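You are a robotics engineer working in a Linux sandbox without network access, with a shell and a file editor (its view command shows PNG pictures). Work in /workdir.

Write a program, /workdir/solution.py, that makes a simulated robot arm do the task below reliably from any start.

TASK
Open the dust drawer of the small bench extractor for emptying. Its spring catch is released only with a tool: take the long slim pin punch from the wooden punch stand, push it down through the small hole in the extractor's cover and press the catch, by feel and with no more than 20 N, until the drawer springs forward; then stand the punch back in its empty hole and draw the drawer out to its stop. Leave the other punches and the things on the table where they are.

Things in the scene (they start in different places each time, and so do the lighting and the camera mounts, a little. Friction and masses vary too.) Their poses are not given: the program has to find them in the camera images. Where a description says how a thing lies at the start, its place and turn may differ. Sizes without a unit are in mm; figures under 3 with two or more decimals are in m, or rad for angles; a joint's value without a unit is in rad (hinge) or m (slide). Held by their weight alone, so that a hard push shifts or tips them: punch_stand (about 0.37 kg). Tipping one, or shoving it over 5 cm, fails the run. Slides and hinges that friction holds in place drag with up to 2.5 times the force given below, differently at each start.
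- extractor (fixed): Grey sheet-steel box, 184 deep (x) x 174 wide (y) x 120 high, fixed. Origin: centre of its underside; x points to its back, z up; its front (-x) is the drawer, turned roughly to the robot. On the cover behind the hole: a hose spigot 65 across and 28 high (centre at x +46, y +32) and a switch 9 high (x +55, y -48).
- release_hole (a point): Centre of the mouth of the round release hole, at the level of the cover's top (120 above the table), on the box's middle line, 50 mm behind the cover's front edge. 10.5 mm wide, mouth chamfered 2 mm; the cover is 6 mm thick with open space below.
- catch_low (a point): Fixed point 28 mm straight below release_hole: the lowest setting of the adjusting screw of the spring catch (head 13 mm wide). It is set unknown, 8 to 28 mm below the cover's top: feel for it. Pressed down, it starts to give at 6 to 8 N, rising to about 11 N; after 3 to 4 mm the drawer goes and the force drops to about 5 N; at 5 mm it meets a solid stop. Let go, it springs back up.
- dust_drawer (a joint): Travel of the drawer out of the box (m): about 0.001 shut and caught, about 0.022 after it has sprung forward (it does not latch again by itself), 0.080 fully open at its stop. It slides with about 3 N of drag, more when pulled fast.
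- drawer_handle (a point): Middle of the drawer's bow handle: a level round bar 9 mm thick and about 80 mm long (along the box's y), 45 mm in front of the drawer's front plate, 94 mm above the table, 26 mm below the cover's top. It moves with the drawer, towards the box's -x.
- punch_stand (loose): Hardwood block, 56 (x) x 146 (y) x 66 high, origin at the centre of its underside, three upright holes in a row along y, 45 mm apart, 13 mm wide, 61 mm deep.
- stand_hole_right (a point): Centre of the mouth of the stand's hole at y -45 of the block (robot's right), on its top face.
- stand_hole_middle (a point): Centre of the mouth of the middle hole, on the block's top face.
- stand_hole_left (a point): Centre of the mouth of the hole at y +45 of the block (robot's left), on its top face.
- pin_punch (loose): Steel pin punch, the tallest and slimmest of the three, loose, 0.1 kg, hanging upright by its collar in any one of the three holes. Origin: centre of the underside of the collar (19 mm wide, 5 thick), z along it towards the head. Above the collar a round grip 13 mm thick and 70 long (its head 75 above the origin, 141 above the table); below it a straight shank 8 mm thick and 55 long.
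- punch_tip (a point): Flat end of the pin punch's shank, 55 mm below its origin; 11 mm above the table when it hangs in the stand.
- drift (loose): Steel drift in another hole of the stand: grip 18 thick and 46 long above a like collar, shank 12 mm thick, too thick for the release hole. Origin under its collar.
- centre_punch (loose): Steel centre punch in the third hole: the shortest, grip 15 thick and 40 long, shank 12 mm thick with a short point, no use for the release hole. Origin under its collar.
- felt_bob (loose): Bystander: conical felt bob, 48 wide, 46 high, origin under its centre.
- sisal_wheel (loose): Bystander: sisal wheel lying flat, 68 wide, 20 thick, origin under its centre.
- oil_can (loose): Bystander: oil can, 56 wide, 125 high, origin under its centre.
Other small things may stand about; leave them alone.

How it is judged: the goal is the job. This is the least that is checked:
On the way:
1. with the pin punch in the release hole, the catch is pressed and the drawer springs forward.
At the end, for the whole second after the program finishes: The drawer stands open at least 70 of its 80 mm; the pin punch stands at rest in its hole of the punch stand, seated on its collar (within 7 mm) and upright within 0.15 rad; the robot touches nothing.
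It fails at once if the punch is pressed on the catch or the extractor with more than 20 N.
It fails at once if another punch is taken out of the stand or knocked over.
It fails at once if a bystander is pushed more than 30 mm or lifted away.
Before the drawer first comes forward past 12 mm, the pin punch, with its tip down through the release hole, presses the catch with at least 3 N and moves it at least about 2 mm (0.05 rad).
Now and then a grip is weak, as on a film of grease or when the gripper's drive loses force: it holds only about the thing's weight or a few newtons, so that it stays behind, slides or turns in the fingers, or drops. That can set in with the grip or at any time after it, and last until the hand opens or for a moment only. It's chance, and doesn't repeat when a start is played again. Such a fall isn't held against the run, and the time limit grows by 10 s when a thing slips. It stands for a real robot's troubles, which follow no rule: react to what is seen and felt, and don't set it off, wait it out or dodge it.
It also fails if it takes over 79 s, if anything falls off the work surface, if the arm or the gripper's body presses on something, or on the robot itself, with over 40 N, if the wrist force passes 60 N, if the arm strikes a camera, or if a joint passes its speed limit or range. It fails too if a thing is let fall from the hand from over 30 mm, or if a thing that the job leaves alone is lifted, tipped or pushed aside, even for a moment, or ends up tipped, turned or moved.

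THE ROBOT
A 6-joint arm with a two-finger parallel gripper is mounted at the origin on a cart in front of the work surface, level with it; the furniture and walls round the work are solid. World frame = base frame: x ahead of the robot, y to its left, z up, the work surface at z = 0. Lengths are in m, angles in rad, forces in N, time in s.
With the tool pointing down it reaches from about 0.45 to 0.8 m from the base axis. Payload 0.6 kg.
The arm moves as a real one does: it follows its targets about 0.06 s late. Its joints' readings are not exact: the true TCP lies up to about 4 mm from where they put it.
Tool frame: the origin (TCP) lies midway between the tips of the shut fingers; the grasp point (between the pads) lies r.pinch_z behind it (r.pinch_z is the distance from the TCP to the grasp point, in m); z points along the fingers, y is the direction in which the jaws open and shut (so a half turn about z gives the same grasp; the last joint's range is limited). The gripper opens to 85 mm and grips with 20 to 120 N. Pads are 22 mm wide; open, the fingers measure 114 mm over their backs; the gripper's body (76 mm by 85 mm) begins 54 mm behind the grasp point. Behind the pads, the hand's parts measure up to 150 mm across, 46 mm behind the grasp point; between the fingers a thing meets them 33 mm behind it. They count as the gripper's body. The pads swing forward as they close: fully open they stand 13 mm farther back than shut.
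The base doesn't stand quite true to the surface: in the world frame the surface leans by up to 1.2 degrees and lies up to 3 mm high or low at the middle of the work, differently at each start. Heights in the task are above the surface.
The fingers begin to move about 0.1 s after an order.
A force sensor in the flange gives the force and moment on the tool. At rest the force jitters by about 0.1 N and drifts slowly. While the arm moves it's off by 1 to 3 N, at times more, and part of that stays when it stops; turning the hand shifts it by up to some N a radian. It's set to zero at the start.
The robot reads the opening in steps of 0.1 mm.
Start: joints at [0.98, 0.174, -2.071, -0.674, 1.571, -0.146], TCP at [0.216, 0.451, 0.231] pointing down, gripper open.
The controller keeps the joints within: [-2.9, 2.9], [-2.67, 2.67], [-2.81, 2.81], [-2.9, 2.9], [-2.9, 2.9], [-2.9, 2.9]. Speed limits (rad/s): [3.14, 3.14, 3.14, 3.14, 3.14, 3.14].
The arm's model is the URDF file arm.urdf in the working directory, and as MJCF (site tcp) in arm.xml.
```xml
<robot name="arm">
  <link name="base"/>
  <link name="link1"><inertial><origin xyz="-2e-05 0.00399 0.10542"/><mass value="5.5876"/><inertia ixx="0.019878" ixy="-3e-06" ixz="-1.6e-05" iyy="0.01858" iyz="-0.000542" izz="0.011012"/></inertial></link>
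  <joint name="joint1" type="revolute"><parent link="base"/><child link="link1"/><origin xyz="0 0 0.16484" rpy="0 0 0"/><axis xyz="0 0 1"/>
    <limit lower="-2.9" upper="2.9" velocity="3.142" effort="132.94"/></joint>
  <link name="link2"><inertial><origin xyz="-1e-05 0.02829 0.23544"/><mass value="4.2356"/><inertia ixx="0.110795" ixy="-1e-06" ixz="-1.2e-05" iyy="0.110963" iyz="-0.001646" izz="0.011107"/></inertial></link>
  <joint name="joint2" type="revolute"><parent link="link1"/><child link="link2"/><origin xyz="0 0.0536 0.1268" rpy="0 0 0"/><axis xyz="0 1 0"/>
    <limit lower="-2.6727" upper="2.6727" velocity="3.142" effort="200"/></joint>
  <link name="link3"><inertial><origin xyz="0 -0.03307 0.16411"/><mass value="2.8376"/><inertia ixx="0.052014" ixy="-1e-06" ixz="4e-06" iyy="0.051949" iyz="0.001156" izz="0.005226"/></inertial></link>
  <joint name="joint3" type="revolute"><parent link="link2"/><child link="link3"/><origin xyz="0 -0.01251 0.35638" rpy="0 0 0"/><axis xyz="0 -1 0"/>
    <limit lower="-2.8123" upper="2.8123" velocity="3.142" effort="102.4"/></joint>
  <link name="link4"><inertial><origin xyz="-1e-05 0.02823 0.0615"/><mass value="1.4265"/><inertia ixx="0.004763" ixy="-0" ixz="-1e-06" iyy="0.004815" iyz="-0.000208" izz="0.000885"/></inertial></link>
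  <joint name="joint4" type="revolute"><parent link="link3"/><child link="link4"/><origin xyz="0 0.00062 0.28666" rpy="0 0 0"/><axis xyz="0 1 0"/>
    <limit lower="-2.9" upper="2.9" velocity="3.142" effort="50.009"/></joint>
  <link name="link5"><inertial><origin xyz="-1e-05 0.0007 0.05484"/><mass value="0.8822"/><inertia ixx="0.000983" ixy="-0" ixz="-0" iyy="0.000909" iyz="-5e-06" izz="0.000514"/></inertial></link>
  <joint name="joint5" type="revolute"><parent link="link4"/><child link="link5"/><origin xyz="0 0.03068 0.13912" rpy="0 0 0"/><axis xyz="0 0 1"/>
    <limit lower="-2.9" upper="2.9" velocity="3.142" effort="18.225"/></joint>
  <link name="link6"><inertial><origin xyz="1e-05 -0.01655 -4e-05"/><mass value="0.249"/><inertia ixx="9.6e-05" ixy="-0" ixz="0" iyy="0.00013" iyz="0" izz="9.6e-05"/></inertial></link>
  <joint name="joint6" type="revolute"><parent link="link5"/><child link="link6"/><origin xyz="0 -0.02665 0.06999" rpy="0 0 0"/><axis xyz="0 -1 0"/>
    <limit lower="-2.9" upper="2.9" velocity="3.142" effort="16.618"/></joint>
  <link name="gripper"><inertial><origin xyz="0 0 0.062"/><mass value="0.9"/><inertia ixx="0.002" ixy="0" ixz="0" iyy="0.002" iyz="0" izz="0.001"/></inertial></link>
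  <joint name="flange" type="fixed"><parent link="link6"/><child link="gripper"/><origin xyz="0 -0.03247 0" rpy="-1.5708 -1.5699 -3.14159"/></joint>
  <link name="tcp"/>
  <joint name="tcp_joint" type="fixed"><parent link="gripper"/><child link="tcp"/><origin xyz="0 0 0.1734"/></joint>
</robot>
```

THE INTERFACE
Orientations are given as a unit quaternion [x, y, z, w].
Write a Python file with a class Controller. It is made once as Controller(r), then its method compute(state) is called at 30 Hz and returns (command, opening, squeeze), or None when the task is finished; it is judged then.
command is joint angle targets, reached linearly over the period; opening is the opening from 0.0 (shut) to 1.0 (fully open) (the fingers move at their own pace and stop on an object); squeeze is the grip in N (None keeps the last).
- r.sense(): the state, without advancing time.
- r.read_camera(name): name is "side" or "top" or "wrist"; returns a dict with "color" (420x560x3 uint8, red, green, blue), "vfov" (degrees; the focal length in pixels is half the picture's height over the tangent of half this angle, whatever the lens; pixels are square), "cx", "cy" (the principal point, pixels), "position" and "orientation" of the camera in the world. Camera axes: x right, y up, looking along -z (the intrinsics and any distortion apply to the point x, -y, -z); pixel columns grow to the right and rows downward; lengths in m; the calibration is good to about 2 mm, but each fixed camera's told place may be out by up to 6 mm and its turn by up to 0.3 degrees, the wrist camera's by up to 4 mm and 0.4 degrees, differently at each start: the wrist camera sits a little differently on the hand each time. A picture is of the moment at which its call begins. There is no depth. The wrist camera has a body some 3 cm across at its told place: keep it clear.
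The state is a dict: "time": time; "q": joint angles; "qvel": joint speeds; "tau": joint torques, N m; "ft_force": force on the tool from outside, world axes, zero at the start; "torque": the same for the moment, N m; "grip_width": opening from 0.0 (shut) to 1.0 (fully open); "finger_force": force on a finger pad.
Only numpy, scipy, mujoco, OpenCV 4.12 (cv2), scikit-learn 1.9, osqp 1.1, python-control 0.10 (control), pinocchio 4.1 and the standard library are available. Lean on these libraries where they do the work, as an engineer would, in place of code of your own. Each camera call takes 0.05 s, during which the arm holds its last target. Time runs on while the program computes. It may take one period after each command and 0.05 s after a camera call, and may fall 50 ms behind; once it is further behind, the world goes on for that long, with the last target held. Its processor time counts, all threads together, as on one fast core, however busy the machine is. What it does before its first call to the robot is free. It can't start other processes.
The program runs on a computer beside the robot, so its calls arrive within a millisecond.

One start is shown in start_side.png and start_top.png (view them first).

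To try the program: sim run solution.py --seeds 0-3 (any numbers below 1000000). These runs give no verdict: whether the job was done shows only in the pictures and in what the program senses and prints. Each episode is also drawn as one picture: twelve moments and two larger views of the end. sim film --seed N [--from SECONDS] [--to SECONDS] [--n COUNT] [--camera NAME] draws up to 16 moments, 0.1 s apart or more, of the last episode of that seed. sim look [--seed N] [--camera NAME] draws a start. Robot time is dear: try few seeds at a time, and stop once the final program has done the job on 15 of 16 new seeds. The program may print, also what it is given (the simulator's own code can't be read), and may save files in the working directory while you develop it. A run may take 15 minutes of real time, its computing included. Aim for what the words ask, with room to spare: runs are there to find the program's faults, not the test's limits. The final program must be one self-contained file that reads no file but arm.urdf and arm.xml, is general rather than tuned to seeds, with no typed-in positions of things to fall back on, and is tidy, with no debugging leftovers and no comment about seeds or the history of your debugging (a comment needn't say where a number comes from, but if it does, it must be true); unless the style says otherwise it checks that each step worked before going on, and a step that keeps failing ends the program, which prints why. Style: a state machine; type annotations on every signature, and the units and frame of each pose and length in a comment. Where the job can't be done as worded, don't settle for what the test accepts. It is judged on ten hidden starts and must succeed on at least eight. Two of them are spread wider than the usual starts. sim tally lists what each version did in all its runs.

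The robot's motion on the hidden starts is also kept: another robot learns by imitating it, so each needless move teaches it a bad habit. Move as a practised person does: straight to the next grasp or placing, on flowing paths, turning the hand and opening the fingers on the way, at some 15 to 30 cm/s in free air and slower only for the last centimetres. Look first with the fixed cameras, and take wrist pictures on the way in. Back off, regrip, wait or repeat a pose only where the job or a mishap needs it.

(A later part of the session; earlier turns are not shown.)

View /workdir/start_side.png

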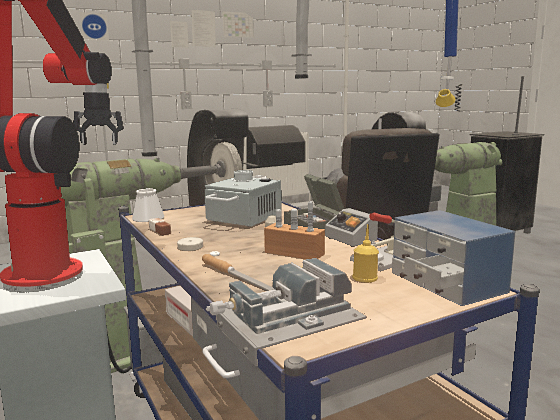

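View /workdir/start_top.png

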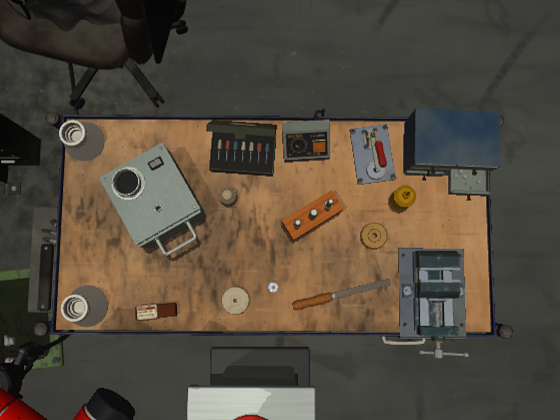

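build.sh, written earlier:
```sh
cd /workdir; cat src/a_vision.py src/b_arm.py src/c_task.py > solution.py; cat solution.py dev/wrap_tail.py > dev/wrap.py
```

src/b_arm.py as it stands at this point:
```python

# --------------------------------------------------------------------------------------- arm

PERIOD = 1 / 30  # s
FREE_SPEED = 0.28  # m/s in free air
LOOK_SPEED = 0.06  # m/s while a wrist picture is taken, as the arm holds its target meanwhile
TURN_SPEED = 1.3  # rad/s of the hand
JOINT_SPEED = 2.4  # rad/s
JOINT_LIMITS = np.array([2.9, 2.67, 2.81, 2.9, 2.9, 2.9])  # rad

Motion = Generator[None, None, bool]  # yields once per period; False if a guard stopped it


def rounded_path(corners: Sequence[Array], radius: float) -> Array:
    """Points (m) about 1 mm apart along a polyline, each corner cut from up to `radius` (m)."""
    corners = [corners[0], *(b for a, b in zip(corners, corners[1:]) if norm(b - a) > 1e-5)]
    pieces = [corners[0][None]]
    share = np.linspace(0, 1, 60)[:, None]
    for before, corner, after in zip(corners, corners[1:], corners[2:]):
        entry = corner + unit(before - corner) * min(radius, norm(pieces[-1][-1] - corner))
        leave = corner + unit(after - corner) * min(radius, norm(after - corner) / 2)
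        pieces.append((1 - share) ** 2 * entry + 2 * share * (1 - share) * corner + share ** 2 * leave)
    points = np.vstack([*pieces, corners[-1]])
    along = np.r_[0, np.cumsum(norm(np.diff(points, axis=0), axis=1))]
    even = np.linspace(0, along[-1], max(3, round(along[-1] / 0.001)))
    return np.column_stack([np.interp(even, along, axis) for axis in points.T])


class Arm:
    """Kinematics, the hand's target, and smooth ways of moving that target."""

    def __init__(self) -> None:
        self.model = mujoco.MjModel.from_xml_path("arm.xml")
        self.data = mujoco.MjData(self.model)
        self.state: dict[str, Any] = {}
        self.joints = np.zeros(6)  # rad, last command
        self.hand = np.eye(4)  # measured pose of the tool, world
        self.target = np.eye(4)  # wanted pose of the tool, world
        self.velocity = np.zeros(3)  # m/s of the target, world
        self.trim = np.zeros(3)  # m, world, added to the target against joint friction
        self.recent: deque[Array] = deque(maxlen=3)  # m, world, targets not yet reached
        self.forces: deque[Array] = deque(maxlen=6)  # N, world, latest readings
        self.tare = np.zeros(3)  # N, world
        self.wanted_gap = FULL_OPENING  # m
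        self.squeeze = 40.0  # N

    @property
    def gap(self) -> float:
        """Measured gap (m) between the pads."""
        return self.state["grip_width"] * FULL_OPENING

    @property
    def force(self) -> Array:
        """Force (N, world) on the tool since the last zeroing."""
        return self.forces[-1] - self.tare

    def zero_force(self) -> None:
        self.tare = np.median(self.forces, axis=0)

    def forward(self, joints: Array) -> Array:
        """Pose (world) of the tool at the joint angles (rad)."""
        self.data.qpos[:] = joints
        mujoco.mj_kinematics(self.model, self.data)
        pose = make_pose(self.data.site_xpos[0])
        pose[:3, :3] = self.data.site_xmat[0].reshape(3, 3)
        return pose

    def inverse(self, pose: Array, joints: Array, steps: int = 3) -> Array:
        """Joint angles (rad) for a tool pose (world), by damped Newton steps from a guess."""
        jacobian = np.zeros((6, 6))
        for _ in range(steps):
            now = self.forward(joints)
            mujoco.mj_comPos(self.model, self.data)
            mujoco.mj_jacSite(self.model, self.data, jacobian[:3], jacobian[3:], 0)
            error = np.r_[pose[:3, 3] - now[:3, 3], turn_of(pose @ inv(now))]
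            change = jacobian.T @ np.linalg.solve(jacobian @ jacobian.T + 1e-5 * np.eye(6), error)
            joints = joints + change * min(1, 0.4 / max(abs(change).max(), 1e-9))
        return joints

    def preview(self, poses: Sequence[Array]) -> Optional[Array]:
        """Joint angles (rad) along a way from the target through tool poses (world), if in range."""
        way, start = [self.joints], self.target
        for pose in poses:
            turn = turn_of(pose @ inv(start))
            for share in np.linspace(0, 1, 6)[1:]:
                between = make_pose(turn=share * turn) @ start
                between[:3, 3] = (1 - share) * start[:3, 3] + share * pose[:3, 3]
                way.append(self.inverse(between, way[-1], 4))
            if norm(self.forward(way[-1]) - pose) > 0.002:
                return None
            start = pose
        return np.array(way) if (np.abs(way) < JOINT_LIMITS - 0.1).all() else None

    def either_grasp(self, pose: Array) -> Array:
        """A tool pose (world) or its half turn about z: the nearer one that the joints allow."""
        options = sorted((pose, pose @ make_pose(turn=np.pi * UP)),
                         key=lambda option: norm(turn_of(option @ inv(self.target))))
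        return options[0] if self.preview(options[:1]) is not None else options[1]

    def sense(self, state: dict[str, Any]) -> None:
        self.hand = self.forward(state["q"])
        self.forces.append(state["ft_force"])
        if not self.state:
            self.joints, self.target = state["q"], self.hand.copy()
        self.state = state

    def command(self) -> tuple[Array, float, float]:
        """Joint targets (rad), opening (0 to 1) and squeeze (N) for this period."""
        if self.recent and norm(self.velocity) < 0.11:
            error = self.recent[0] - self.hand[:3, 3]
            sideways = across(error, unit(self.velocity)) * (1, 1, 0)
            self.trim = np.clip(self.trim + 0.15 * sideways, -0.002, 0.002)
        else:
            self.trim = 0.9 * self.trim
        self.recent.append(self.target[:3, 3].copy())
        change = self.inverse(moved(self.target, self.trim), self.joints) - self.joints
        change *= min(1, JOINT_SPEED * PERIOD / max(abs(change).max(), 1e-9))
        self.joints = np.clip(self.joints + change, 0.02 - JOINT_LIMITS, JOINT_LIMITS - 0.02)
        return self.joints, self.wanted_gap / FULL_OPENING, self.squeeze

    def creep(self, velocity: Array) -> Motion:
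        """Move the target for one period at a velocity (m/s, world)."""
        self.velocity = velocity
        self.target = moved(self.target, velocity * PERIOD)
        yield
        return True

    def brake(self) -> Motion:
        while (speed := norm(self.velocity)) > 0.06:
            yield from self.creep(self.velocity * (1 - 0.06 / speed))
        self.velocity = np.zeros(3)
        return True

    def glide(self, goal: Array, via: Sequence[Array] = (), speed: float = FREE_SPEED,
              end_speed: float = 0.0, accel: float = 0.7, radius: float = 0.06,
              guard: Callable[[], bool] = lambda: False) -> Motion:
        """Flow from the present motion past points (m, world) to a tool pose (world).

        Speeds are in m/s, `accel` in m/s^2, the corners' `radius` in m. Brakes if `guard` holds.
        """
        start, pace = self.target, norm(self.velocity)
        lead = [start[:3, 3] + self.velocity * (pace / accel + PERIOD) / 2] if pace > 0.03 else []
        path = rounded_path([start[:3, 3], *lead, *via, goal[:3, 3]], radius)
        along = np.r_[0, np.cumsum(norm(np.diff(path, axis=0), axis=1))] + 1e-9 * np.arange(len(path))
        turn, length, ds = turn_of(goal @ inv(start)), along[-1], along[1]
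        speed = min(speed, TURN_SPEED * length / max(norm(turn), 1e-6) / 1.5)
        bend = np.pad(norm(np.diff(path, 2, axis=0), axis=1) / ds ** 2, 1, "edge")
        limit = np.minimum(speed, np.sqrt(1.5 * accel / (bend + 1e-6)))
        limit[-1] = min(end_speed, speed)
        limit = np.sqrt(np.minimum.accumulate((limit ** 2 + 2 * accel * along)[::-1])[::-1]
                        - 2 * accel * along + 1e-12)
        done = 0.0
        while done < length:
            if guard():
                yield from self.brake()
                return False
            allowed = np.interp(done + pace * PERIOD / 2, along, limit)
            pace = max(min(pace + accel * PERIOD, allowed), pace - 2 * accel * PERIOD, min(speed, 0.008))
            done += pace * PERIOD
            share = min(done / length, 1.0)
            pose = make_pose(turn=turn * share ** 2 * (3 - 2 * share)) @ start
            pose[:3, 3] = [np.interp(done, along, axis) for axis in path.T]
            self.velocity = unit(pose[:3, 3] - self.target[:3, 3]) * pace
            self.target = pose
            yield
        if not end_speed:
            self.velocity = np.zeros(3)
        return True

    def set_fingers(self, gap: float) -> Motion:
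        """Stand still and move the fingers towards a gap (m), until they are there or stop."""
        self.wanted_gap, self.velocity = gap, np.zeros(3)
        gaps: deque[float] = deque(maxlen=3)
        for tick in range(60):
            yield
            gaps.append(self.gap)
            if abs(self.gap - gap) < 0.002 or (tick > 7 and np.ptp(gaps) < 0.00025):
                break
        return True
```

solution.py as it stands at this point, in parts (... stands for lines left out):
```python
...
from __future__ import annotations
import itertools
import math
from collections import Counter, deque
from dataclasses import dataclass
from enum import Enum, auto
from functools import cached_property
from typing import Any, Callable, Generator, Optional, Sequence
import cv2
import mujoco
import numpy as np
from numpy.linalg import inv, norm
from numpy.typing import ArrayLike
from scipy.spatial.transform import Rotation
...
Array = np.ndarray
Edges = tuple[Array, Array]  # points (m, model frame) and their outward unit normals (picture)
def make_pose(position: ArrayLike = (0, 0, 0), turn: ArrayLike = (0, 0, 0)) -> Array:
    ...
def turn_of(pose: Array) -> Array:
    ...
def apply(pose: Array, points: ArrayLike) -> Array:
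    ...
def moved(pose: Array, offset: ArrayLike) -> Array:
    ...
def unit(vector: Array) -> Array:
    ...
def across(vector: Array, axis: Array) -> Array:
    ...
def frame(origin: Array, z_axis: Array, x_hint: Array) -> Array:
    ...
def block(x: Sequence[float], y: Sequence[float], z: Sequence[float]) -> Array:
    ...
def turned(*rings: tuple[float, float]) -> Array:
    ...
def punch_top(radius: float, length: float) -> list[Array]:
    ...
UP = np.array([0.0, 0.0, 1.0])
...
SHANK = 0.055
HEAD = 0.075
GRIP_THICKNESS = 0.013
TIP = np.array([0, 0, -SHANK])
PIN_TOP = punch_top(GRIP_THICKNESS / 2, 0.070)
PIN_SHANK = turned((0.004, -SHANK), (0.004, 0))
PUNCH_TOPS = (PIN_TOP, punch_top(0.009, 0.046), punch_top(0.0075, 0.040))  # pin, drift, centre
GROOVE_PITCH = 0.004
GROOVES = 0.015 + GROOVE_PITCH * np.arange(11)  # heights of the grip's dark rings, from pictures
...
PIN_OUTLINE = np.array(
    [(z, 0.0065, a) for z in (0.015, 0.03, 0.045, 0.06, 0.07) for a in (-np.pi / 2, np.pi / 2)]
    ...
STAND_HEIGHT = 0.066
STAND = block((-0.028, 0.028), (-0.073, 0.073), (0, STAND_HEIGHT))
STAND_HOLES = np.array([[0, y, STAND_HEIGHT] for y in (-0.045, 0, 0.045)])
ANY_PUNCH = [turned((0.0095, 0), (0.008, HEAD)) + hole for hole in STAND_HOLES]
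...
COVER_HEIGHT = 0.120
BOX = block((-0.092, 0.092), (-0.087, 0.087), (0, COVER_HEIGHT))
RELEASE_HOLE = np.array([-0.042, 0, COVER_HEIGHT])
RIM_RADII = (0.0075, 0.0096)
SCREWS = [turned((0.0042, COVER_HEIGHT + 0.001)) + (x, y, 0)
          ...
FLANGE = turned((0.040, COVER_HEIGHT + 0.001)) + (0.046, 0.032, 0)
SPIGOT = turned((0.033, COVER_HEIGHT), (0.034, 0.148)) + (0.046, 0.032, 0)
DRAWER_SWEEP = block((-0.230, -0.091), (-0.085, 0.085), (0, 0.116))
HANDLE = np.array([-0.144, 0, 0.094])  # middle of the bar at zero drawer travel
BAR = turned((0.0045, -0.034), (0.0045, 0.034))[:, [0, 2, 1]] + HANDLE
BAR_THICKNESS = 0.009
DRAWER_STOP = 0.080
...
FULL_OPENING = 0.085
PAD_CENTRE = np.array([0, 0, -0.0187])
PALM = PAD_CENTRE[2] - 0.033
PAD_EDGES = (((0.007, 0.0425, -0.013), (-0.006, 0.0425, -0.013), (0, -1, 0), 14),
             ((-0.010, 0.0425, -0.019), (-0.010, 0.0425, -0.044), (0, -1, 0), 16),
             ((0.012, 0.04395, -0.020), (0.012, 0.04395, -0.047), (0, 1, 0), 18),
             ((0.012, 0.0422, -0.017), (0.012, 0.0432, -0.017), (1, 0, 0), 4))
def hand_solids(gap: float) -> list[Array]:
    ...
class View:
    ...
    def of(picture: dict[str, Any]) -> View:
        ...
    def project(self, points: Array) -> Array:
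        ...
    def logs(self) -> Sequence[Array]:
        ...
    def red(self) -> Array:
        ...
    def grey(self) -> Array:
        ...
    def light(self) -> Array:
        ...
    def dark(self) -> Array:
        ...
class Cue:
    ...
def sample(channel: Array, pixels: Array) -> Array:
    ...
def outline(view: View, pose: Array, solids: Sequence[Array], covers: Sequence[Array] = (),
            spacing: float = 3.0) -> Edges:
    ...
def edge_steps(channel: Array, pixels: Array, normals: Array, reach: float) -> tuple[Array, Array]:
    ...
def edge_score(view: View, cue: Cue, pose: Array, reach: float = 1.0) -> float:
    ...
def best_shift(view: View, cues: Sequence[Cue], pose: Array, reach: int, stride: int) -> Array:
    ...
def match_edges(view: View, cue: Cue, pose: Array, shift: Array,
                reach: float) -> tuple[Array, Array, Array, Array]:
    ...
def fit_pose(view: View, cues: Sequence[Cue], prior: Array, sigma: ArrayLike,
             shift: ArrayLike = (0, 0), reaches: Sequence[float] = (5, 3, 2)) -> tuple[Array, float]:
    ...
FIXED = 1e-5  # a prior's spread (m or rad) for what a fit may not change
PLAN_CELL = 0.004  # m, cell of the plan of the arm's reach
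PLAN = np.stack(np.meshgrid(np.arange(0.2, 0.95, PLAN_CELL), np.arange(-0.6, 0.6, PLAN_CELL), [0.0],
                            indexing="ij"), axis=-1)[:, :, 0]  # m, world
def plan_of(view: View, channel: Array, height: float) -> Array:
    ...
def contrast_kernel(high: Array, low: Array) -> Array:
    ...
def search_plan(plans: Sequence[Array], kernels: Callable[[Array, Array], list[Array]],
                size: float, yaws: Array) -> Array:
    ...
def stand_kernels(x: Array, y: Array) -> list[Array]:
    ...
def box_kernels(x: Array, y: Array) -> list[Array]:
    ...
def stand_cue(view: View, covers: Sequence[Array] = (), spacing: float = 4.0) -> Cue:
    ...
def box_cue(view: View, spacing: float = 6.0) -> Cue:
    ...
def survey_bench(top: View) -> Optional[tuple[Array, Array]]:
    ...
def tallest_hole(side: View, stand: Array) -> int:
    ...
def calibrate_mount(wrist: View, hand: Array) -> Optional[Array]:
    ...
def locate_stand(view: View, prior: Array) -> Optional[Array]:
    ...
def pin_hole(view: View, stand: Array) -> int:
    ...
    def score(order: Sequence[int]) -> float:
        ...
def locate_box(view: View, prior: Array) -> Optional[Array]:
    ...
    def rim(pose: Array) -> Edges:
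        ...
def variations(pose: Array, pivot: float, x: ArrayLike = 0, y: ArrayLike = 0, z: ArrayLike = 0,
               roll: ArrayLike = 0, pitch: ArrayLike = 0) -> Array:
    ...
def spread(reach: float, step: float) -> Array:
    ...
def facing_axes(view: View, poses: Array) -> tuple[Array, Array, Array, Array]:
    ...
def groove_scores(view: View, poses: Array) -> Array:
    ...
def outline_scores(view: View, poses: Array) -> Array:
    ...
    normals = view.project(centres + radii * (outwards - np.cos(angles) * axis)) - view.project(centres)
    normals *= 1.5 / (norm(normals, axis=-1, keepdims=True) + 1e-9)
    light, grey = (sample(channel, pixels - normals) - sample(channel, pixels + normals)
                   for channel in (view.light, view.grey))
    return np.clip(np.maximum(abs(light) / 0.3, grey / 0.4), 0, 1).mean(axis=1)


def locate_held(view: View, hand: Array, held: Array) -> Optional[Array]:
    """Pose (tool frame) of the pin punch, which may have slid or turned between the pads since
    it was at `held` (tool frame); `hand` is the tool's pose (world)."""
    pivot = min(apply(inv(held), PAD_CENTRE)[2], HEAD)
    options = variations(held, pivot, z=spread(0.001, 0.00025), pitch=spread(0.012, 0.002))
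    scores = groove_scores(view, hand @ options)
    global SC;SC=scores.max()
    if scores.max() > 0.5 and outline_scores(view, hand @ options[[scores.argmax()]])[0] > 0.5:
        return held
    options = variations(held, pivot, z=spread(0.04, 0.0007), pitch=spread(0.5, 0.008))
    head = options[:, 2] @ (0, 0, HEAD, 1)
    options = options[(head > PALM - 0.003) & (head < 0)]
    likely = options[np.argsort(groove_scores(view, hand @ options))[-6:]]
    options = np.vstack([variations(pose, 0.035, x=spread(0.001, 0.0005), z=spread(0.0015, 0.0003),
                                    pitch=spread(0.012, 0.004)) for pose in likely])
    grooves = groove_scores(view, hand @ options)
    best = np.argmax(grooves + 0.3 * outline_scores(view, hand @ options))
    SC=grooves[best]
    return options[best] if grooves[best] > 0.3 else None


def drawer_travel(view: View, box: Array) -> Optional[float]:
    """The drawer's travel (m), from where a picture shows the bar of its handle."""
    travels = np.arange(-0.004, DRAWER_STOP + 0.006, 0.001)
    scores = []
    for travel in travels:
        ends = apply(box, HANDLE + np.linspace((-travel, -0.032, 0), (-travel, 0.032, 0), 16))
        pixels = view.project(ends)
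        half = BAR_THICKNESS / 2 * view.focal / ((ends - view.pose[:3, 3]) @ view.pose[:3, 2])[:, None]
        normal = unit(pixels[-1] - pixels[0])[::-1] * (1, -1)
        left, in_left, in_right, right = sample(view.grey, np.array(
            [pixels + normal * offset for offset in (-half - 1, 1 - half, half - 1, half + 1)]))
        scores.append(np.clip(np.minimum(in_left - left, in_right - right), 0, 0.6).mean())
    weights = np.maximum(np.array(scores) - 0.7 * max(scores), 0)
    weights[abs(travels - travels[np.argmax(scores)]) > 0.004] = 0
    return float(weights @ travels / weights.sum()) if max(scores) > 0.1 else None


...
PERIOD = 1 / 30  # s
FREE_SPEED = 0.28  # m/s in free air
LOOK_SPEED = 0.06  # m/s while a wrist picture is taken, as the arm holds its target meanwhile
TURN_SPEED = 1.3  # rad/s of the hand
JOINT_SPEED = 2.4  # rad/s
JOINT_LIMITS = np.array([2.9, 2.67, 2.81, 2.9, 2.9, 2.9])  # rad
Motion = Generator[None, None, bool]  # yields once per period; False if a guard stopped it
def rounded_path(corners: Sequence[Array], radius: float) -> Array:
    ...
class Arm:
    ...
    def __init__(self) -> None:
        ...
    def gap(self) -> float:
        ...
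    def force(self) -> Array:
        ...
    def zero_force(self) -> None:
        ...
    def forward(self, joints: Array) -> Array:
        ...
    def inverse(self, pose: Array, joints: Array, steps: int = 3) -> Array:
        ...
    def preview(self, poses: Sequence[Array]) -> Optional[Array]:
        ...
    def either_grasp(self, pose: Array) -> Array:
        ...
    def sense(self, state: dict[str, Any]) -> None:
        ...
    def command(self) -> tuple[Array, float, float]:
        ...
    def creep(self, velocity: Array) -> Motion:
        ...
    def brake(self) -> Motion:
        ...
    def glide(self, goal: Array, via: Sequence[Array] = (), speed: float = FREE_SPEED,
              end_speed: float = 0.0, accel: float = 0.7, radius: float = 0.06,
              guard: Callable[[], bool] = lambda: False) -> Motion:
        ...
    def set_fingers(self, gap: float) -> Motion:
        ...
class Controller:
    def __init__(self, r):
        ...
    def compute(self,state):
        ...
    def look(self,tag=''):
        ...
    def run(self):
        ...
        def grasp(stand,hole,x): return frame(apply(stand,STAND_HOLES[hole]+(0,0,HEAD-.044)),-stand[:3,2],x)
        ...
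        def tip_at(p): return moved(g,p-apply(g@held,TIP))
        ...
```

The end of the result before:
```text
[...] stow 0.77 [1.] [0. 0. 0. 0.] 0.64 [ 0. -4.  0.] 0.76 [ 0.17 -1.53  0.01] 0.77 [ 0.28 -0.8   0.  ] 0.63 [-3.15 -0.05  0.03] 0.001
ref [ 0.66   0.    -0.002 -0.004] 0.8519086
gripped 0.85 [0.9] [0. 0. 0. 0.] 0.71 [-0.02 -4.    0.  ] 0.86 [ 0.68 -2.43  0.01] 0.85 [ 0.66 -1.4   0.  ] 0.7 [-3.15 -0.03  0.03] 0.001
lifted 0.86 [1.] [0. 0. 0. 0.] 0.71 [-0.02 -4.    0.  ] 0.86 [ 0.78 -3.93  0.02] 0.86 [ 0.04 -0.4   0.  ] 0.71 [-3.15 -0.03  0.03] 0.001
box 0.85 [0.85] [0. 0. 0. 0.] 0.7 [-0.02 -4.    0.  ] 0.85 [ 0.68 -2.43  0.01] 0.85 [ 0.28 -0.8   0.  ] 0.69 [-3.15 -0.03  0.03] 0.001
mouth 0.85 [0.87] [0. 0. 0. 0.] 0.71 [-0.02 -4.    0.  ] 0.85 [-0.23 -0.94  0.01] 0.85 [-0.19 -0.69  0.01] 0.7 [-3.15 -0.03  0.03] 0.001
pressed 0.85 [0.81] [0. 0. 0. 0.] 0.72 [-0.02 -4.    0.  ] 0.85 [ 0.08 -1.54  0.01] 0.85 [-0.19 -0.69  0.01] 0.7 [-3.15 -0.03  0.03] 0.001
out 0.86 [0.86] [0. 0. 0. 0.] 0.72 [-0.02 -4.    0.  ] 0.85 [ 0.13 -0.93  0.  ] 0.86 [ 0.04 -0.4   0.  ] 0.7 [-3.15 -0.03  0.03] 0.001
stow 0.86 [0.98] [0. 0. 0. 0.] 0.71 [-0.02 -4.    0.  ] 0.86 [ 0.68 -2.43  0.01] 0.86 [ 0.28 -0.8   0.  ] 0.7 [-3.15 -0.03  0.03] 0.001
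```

```bash
cd /workdir; python - <<'E'
s=open('src/a_vision.py').read()
a=s.index("def locate_held(");b=s.index("def drawer_travel(")
new='''def locate_gripped(view: View, hand: Array, held: Array) -> Optional[Array]:
    """Pose (tool frame) of the pin punch just gripped where it rests, about at `held` (tool
    frame); `hand` is the tool's pose (world). Closing pads can shift it only sideways."""
    options = variations(held, GROOVES.mean(), x=spread(0.003, 0.0001), pitch=spread(0.03, 0.002))
    tilt = norm(options[:, :3, 2] - held[:3, 2], axis=1)
    scores = groove_scores(view, hand @ options) - tilt
    return options[scores.argmax()] if scores.max() > 0.35 else None


def locate_held(view: View, hand: Array, held: Array) -> Optional[Array]:
    """Pose (tool frame) of the pin punch: `held` itself unless it has slid or turned between
    the pads since; `hand` is the tool's pose (world)."""
    pivot = min(apply(inv(held), PAD_CENTRE)[2], HEAD)
    near = groove_scores(view, hand @ variations(held, pivot, z=spread(0.0005, 0.00025)))
    rivals = groove_scores(view, hand @ variations(held, pivot, z=spread(0.009, 0.0005),
                                                   pitch=spread(0.04, 0.005)))
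    if near.max() > max(0.4, 0.92 * rivals.max()):
        return held
    options = variations(held, pivot, z=spread(0.045, 0.0007), pitch=spread(0.6, 0.008))
    head = options[:, 2] @ (0, 0, HEAD, 1)
    options = options[(head > PALM - 0.003) & (head < 0)]
    options = np.vstack([variations(pose, pivot, z=spread(0.001, 0.0002), pitch=spread(0.012, 0.002))
                         for pose in options[np.argsort(groove_scores(view, hand @ options))[-8:]]])
    grooves = groove_scores(view, hand @ options)
    best = np.argmax(grooves + 0.5 * outline_scores(view, hand @ options))
    return options[best] if grooves[best] > 0.3 else None


def locate_seated(view: View, seat: Array) -> Optional[Array]:
    """Pose (world) of the pin punch hanging by its collar in the hole whose mouth is at `seat`
    (world), if it does."""
    options = variations(seat, 0, x=spread(0.0025, 0.00025), y=spread(0.0025, 0.00025))
    scores = outline_scores(view, options) + 0.3 * groove_scores(view, options)
    weights = np.maximum(scores - scores.max() + 0.05, 0)
    centre = weights @ options[:, :3, 3] / weights.sum()
    return moved(seat, centre - seat[:3, 3]) if scores.max() > 0.7 else None


def locate_leaning(view: View, mouth: Array) -> Optional[Array]:
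    """Pose (world) of the pin punch standing, however it leans, in the release hole whose mouth
    is at `mouth` (world), if it does."""
    candidates = []
    for depth in (*np.arange(0.006, 0.034, 0.003), SHANK):
        leans = spread(min(0.45, 0.008 / depth), 0.012)
        options = variations(mouth @ make_pose((SHANK - depth) * UP), depth - SHANK, roll=leans, pitch=leans)
        candidates += list(options[np.argsort(outline_scores(view, options))[-2:]])
    shifts, tilts = spread(0.0012, 0.0004), spread(0.012, 0.006)
    options = np.vstack([variations(pose, GROOVES.mean(), shifts, shifts[1::2], 0, tilts, tilts)
                         for pose in candidates])
    scores = outline_scores(view, options) + groove_scores(view, options)
    return options[scores.argmax()] if scores.max() > 0.95 else None


'''
s=s[:a]+new+s[b:]
open('src/a_vision.py','w').write(s)

s=open('src/b_arm.py').read()
s=s.replace('''    for before, corner, after in zip(corners, corners[1:], corners[2:]):
        entry = corner + unit(before - corner) * min(radius, norm(pieces[-1][-1] - corner))
        leave = corner + unit(after - corner) * min(radius, norm(after - corner) / 2)
''','''    for before, corner, after in zip(corners, corners[1:], corners[2:]):
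        room = norm(after - corner) * (0.9 if after is corners[-1] else 0.5)
        entry = corner + unit(before - corner) * min(radius, norm(pieces[-1][-1] - corner))
        leave = corner + unit(after - corner) * min(radius, room)
''')
s=s.replace('''            self.velocity = unit(pose[:3, 3] - self.target[:3, 3]) * pace
''','''            self.velocity = unit(pose[:3, 3] - self.target[:3, 3]) * pace
            if end_speed and done > length:
                pose[:3, 3] += unit(self.velocity) * (done - length)
''')
s=s.replace("LOOK_SPEED = 0.06 ","LOOK_SPEED = 0.04 ")
s=s.replace('''JOINT_LIMITS =''','''SERVO_GIVE = np.array([4e-4, 3e-4, 3e-4, 0, 0, 0])  # rad per N m, from logged tracking errors
JOINT_LIMITS =''',1)
s=s.replace('''        self.joints = np.zeros(6)  # rad, last command
''','''        self.joints = np.zeros(6)  # rad, at the target
        self.joint_step = np.zeros(6)  # rad, in the last period
''')
s=s.replace('''        self.joints = np.clip(self.joints + change, 0.02 - JOINT_LIMITS, JOINT_LIMITS - 0.02)
        return self.joints, self.wanted_gap''','''        torque = np.zeros(6)  # N m that the change of speed takes
        mujoco.mj_makeM(self.model, self.data)
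        mujoco.mj_mulM(self.model, self.data, torque, (change - self.joint_step) / PERIOD ** 2)
        self.joint_step = change
        self.joints = np.clip(self.joints + change, 0.02 - JOINT_LIMITS, JOINT_LIMITS - 0.02)
        lead = np.clip(SERVO_GIVE * torque, -0.005, 0.005)
        return self.joints + lead, self.wanted_gap''')
open('src/b_arm.py','w').write(s)
E
cat > src/c_task.py <<'E'

# -------------------------------------------------------------------------------------- task

GRASP_HEIGHT = HEAD - 0.044  # m, of the TCP in the punch frame: the head stays clear of the palm
WIDE_GAP = 0.040  # m between the pads on the way to the punch
NARROW_GAP = 0.028  # m between the pads round the punch or the handle
PUNCH_SQUEEZE = 50.0  # N
HANDLE_SQUEEZE = 25.0  # N
LOOK_HEIGHT = 0.045  # m of the tip over a hole: more than the punch can slide without falling out
CARRY_HEIGHT = 0.190  # m of the tip or the empty fingers over the bench
HOLE_SPEED = 0.09  # m/s with the shank in a hole
HOLE_ACCEL = 0.3  # m/s^2 likewise
PRESS_LIMIT = 14.5  # N
CATCH_REACH = 0.034  # m under the cover's top: the lowest catch, pressed to its stop
MAX_SETBACKS = 4  # of one kind


class Step(Enum):
    SURVEY = auto()
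    APPROACH = auto()
    GRIP = auto()
    LIFT = auto()
    CARRY = auto()
    PRESS = auto()
    RETURN = auto()
    STOW = auto()
    REACH = auto()
    PULL = auto()
    SET_DOWN = auto()
    REGRIP = auto()
    DONE = auto()


Action = Generator[None, None, Step]  # yields once per period and returns the next step


class Controller:
    """State machine: each step is the method of its name, which checks its own outcome."""

    def __init__(self, r: Any) -> None:
        self.robot = r
        self.arm = Arm()
        self.step = Step.SURVEY
        self.action = self.survey()
        self.setbacks: Counter[str] = Counter()
        self.mount = np.eye(4)  # wrist camera, tool frame
        self.stand = np.eye(4)  # world
        self.box = np.eye(4)  # world
        self.punch = np.eye(4)  # world, where it rests when it is to be gripped
        self.held = np.eye(4)  # punch, tool frame, while it is in the hand
        self.hole = 0  # index of the punch's own hole in STAND_HOLES
        self.at_box = False  # whether the hole in use is the release hole rather than that one
        self.slipped = False  # whether the punch has moved in the present grip
        self.catch_depth = 0.0  # m under the cover's top, once felt
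        self.travel = 0.0  # m, of the drawer

    def compute(self, state: dict[str, Any]) -> Optional[tuple[Array, float, float]]:
        self.arm.sense(state)
        while self.step is not Step.DONE:
            try:
                next(self.action)
                return self.arm.command()
            except StopIteration as finished:
                self.step = finished.value
                if self.step is not Step.DONE:
                    self.action = getattr(self, self.step.name.lower())()
        return None

    def setback(self, why: str, remedy: Step) -> Step:
        """Go on with a remedy, or give up if the same thing keeps going wrong."""
        self.setbacks[why] += 1
        if self.setbacks[why] > MAX_SETBACKS:
            print(f"Giving up: {why}, {self.setbacks[why]} times.")
            return Step.DONE
        print(f"{why}: going on with {remedy.name}.")
        return remedy

    # ---- what is known and seen

    @property
    def sprung(self) -> bool:
        return self.travel > 0.004

    @property
    def mouth(self) -> Array:
        """Pose (world) of the mouth of the hole in use, z pointing out of it."""
        if self.at_box:
            return self.box @ make_pose(RELEASE_HOLE)
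        return self.stand @ make_pose(STAND_HOLES[self.hole])

    @property
    def depth(self) -> float:
        """How far (m) the held punch's tip is under the mouth of the hole in use."""
        return -float(apply(inv(self.mouth) @ self.arm.hand @ self.held, TIP)[2])

    @property
    def push(self) -> float:
        """Force (N) on the tool out of the hole in use."""
        return float(self.arm.force @ self.mouth[:3, 2])

    def empty(self) -> bool:
        """Whether the shut fingers have nothing between them."""
        return self.arm.gap < 0.004

    def hand_over_hole(self, height: float) -> Array:
        """Tool pose (world) that holds the punch upright, its tip `height` (m) over the mouth."""
        punch = frame(apply(self.mouth, (height + SHANK) * UP), self.mouth[:3, 2],
                      (self.arm.target @ self.held)[:3, 0])
        return punch @ inv(self.held)

    def punch_grasp(self, punch: Array) -> Array:
        """Tool pose (world) for gripping the punch (world), turned as the hand is now."""
        return frame(apply(punch, GRASP_HEIGHT * UP), -punch[:3, 2], self.arm.target[:3, 0])

    def handle_grasp(self) -> Array:
        """Tool pose (world) with the handle's bar between the pads' ends."""
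        below_bar = apply(self.box, HANDLE - (self.travel, 0, BAR_THICKNESS))
        return self.arm.either_grasp(frame(below_bar, -self.box[:3, 2], self.box[:3, 1]))

    def look(self) -> View:
        view = View.of(self.robot.read_camera("wrist"))
        view.pose = self.arm.hand @ self.mount
        view.hidden = [apply(self.arm.hand, solid) for solid in hand_solids(self.arm.gap)]
        return view

    def check_grip(self, view: View) -> bool:
        """Whether the punch is seen in the hand; follows it if it has slipped."""
        held = None if self.empty() else locate_held(view, self.arm.hand, self.held)
        if held is None:
            return False
        self.slipped |= held is not self.held
        self.held = held
        view.hidden = [*view.hidden, *(apply(self.arm.hand @ held, s) for s in (*PIN_TOP, PIN_SHANK))]
        return True

    def check_place(self, view: View) -> bool:
        """Whether the thing with the hole in use is seen; updates its pose."""
        if self.at_box:
            found = locate_box(view, self.box)
            self.box = self.box if found is None else found
        else:
            found = locate_stand(view, self.stand)
            self.stand = self.stand if found is None else found
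        return found is not None

    def check_drawer(self, view: View) -> bool:
        """Whether the handle is seen; updates the drawer's travel."""
        travel = drawer_travel(view, self.box)
        self.travel = self.travel if travel is None else travel
        return travel is not None

    # ---- motions shared by steps

    def arch_to(self, goal: Array, height: float, radius: float,
                guard: Callable[[], bool] = lambda: False) -> Motion:
        """Flow to a tool pose (world) over an arch whose top has the TCP at `height` (m, world),
        arriving slowly enough for a picture. Close by, go straight."""
        here, there = self.arm.target[:3, 3], goal[:3, 3]
        via = [np.r_[point[:2], max(height, point[2])] for point in (here, there)]
        return self.arm.glide(goal, via if norm((there - here)[:2]) > 0.025 else (),
                              end_speed=LOOK_SPEED, radius=radius, guard=guard)

    def bring_over_hole(self, again: Step, then: Step) -> Action:
        """Carry the punch to just above the hole in use, and look at both."""
        goal = self.hand_over_hole(LOOK_HEIGHT + 0.002 * self.setbacks["the hole is not seen"] ** 2)
        height = CARRY_HEIGHT + (goal[2, 3] - apply(goal @ self.held, TIP)[2])
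        yield from self.arch_to(goal, height, 0.09, self.empty)
        view = self.look()
        if not self.check_grip(view):
            return self.setback("the punch has left the hand", Step.REGRIP)
        return then if self.check_place(view) else self.setback("the hole is not seen", again)

    def feel_down(self, speed: float) -> Motion:
        """One period's creep (m/s) into the hole in use, giving way to sideways force."""
        axis = self.mouth[:3, 2]
        sideways = across(self.arm.force, axis)
        give = unit(sideways) * np.clip(0.002 * (norm(sideways) - 2.5), 0, 0.006)
        return self.arm.creep(give - speed * axis)

    def enter_hole(self, speed: float) -> Motion:
        """Put the tip through the mouth at a speed (m/s); back off if it meets the rim instead."""
        arm = self.arm
        if self.depth < -0.006:
            arm.zero_force()
            via = [self.hand_over_hole(0.018)[:3, 3]] if self.depth < -0.03 else []
            yield from arm.glide(self.hand_over_hole(0.004), via, 0.12, speed, HOLE_ACCEL,
                                 guard=lambda: self.push > 6 or self.empty())
            if self.push < 3:
                arm.zero_force()
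        while self.depth < 0.004 and not self.empty():
            if self.push > 6:
                yield from arm.glide(self.hand_over_hole(0.012), speed=HOLE_SPEED)
                return False
            yield from self.feel_down(speed if self.push < 2.5 else 0.005)
        return True

    def lower_to_rest(self, depth: float) -> Motion:
        """Lower the punch in its hole until it bears on something, at about `depth` (m)."""
        arm, axis = self.arm, self.mouth[:3, 2]
        ahead = depth - 0.003 + apply(inv(self.mouth) @ arm.target @ self.held, TIP)[2]
        if ahead > 0:
            yield from arm.glide(moved(arm.target, -ahead * axis), (), HOLE_SPEED, 0.012, HOLE_ACCEL,
                                 guard=lambda: self.push > 5)
        while self.push < 2.5 and self.depth < depth + 0.002:
            yield from self.feel_down(0.012)
        yield from arm.brake()
        return True

    # ---- the job

    def survey(self) -> Action:
        """Find the stand, the extractor and the pin punch, and calibrate the wrist camera."""
        top, side, wrist = (View.of(self.robot.read_camera(name)) for name in ("top", "side", "wrist"))
        things, mount = survey_bench(top), calibrate_mount(wrist, self.arm.hand)
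        if things is None or mount is None:
            yield
            return self.setback("the stand, the extractor or the pads are not seen", Step.SURVEY)
        (self.stand, self.box), self.mount = things, mount
        self.hole = tallest_hole(side, self.stand)
        return Step.APPROACH

    def approach(self) -> Action:
        """Bring the open hand over the pin punch, jaws across the row, and look closely."""
        arm, self.at_box = self.arm, False
        arm.wanted_gap = WIDE_GAP
        over_head = apply(self.mouth, (HEAD + 0.025) * UP)
        goal = arm.either_grasp(frame(over_head, -self.stand[:3, 2], self.stand[:3, 1]))
        yield from self.arch_to(goal, max(arm.target[2, 3], CARRY_HEIGHT + 0.03), 0.15)
        view = self.look()
        if not self.check_place(view):
            return self.setback("the stand is not seen", Step.APPROACH)
        self.hole = pin_hole(view, self.stand)
        punch = locate_seated(view, self.mouth)
        if punch is None:
            return self.setback("the pin punch is not seen in the stand", Step.APPROACH)
        self.punch = punch
        return Step.GRIP

    def grip(self) -> Action:
        """Slide the open fingers down the resting punch and shut them."""
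        arm, axis = self.arm, self.punch[:3, 2]
        goal = self.punch_grasp(self.punch)
        above = (arm.target[:3, 3] - goal[:3, 3]) @ axis
        arm.zero_force()
        if not (yield from arm.glide(goal, [goal[:3, 3] + 0.65 * above * axis], 0.15, accel=0.5,
                                     guard=lambda: norm(arm.force) > 12)):
            yield from arm.glide(moved(arm.target, 0.02 * axis))
            return self.setback("the fingers met something", Step.REGRIP)
        arm.squeeze = PUNCH_SQUEEZE
        yield from arm.set_fingers(0)
        seen = inv(arm.hand) @ self.punch
        between_pads = frame(seen[:3, 3] * (1, 0, 1), unit(seen[:3, 2] * (1, 0, 1)), np.eye(3)[0])
        held = locate_gripped(self.look(), arm.hand, between_pads)
        if held is None or abs(arm.gap - GRIP_THICKNESS) > 0.003:
            return self.setback("the punch is not between the pads", Step.REGRIP)
        self.held, self.slipped = held, False
        return Step.LIFT

    def lift(self) -> Action:
        """Draw the punch out of the hole in use and see that it has come along."""
        arm = self.arm
        goal = moved(arm.target, (self.depth + 0.012) * (arm.target @ self.held)[:3, 2])
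        yield from arm.glide(goal, (), HOLE_SPEED, LOOK_SPEED, HOLE_ACCEL, guard=self.empty)
        if not self.check_grip(self.look()):
            return self.setback("the punch stayed behind", Step.REGRIP)
        if self.slipped:
            return self.setback("the punch slipped as it was lifted", Step.SET_DOWN)
        return Step.RETURN if self.sprung else Step.CARRY

    def carry(self) -> Action:
        self.at_box = True
        return self.bring_over_hole(Step.CARRY, Step.PRESS)

    def press(self) -> Action:
        """Feel for the catch, press until its force falls or it bottoms, and see the drawer go."""
        arm = self.arm
        if not (yield from self.enter_hole(0.012)):
            return self.setback("the tip met the cover", Step.CARRY)
        slack = apply(self.held, HEAD * UP)[2] - PALM  # m that a weak grip lets the punch ride up
        peak, touch = 0.0, CATCH_REACH
        while self.push < PRESS_LIMIT and self.depth < CATCH_REACH + slack and not self.empty():
            peak = max(peak, self.push)
            touch = min(touch, self.depth) if self.push > 3 else touch
            if peak > 8.5 and self.push < peak - 2.7:
                break
            yield from self.feel_down(0.006 if peak > 3 else 0.02)
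        for _ in range(4):
            yield from arm.creep(np.zeros(3))
        view = self.look()
        seen = self.check_grip(view)
        self.check_drawer(view)
        self.catch_depth = self.depth - 0.005 if self.slipped else touch
        if not seen:
            return self.setback("the punch has left the hand", Step.REGRIP)
        if self.slipped:
            return self.setback("the punch slipped on the way to the catch", Step.SET_DOWN)
        return Step.LIFT if self.sprung else self.setback("the drawer did not spring", Step.LIFT)

    def return_(self) -> Action:
        self.at_box = False
        return self.bring_over_hole(Step.RETURN, Step.STOW)

    def stow(self) -> Action:
        """Seat the punch in its hole of the stand and let go."""
        if not (yield from self.enter_hole(0.03)):
            return self.setback("the tip met the stand", Step.RETURN)
        yield from self.lower_to_rest(SHANK)
        if not self.check_grip(self.look()):
            return self.setback("the punch has left the hand", Step.REGRIP)
        if self.depth < SHANK - 0.004:
            return self.setback("the punch is not seated", Step.STOW if self.depth > 0.01 else Step.RETURN)
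        yield from self.arm.set_fingers(NARROW_GAP)
        return Step.REACH if self.sprung else Step.REGRIP

    def reach(self) -> Action:
        """Bring the open hand over the drawer's handle and look at it."""
        self.arm.wanted_gap = NARROW_GAP
        self.travel = max(self.travel, 0.022)
        yield from self.arch_to(moved(self.handle_grasp(), 0.045 * UP), CARRY_HEIGHT + 0.01, 0.06)
        if not self.check_drawer(self.look()):
            return self.setback("the handle is not seen", Step.REACH)
        return Step.PULL if self.sprung else self.setback("the drawer is still caught", Step.APPROACH)

    def pull(self) -> Action:
        """Grip the handle, draw the drawer until its stop is felt, let go and look."""
        arm, out = self.arm, -self.box[:3, 0]
        grasp = self.handle_grasp()
        arm.zero_force()
        if not (yield from arm.glide(grasp, [grasp[:3, 3] + 0.03 * UP], 0.15, accel=0.5,
                                     guard=lambda: norm(arm.force) > 12)):
            return self.setback("the fingers met the drawer", Step.REACH)
        arm.squeeze = HANDLE_SQUEEZE
        yield from arm.set_fingers(0)
        if not self.empty():
            to_stop = DRAWER_STOP - self.travel
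            yield from arm.glide(moved(grasp, max(to_stop - 0.003, 0) * out), (), 0.15, 0.008, 0.4,
                                 guard=lambda: norm(arm.force) > 35)
            arm.zero_force()
            while arm.force @ out > -3 and (arm.target - grasp)[:3, 3] @ out < to_stop + 0.005:
                yield from arm.creep(0.008 * out)
            yield from arm.creep(-0.03 * out)
        yield from arm.set_fingers(NARROW_GAP)
        yield from arm.glide(moved(arm.target, 0.045 * UP))
        if not self.check_drawer(self.look()) or self.travel < DRAWER_STOP - 0.004:
            return self.setback("the drawer is not seen at its stop", Step.PULL)
        print(f"Done: the punch is stowed and the drawer is {1000 * self.travel:.0f} mm open.")
        return Step.DONE

    # ---- after a slip

    def set_down(self) -> Action:
        """Rest a slipping punch in the hole in use, so that it can be gripped afresh."""
        arm = self.arm
        if self.depth > 0.004 and self.at_box and self.depth > self.catch_depth:
            rise = (self.depth - self.catch_depth) * self.mouth[:3, 2]
            yield from arm.glide(moved(arm.target, rise), accel=HOLE_ACCEL)
        elif (yield from self.enter_hole(0.012)):
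            yield from self.lower_to_rest(self.catch_depth if self.at_box else SHANK)
        else:
            return self.setback("the tip met the hole's rim", Step.CARRY if self.at_box else Step.RETURN)
        return Step.REGRIP

    def regrip(self) -> Action:
        """Open the hand and look for the punch in the hole in use."""
        yield from self.arm.set_fingers(WIDE_GAP)
        view = self.look()
        self.check_place(view)
        if self.at_box:
            self.check_drawer(view)
        punch = (locate_leaning if self.at_box else locate_seated)(view, self.mouth)
        if punch is None:
            print("lost");return Step.DONE
        self.punch = punch
        return Step.REACH if self.sprung and not self.at_box else Step.GRIP
E
sed -i 's/Step.RETURN/Step.CARRY_BACK/g; s/    RETURN = /    CARRY_BACK = /; s/def return_/def carry_back/' src/c_task.py
sh dev/build.sh; sim run dev/wrap.py --seeds 2-3; python dev/lg.py 2
```

View /workdir/dev/m1.png

```text
seed 2: ran (22.87 s, 0.06 s of it while the program computed)
  peaks (forces smoothed over 0.04 s; joint_speed as a share of its limit): {'wrist_N': 14.99, 'joint_speed': 0.28}
  printed:
    data/run_002.pkl
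    [0.0] APPROACH [3.3] GRIP [4.6] LIFT [5.5] CARRY [7.7] PRESS [11.0] LIFT [11.6] CARRY_BACK [13.8] STOW [16.0] REACH [18.2] PULL Done: the punch is stowed and the drawer is 80 mm open.
    [21.5] DONE 
seed 3: ran (22.87 s, 0.06 s of it while the program computed)
  peaks (forces smoothed over 0.04 s; joint_speed as a share of its limit): {'wrist_N': 14.63, 'joint_speed': 0.38}
  printed:
    data/run_003.pkl
    [0.0] APPROACH [3.1] GRIP [4.3] LIFT [5.3] CARRY [7.3] PRESS [11.3] LIFT [12.0] CARRY_BACK [14.1] STOW [16.4] REACH [18.4] PULL Done: the punch is stowed and the drawer is 80 mm open.
    [21.5] DONE 
seed 2 drawn, picture: /workdir/pics/film_40_2.png
seed 3 drawn, picture: /workdir/pics/film_40_3.png
2 run
```

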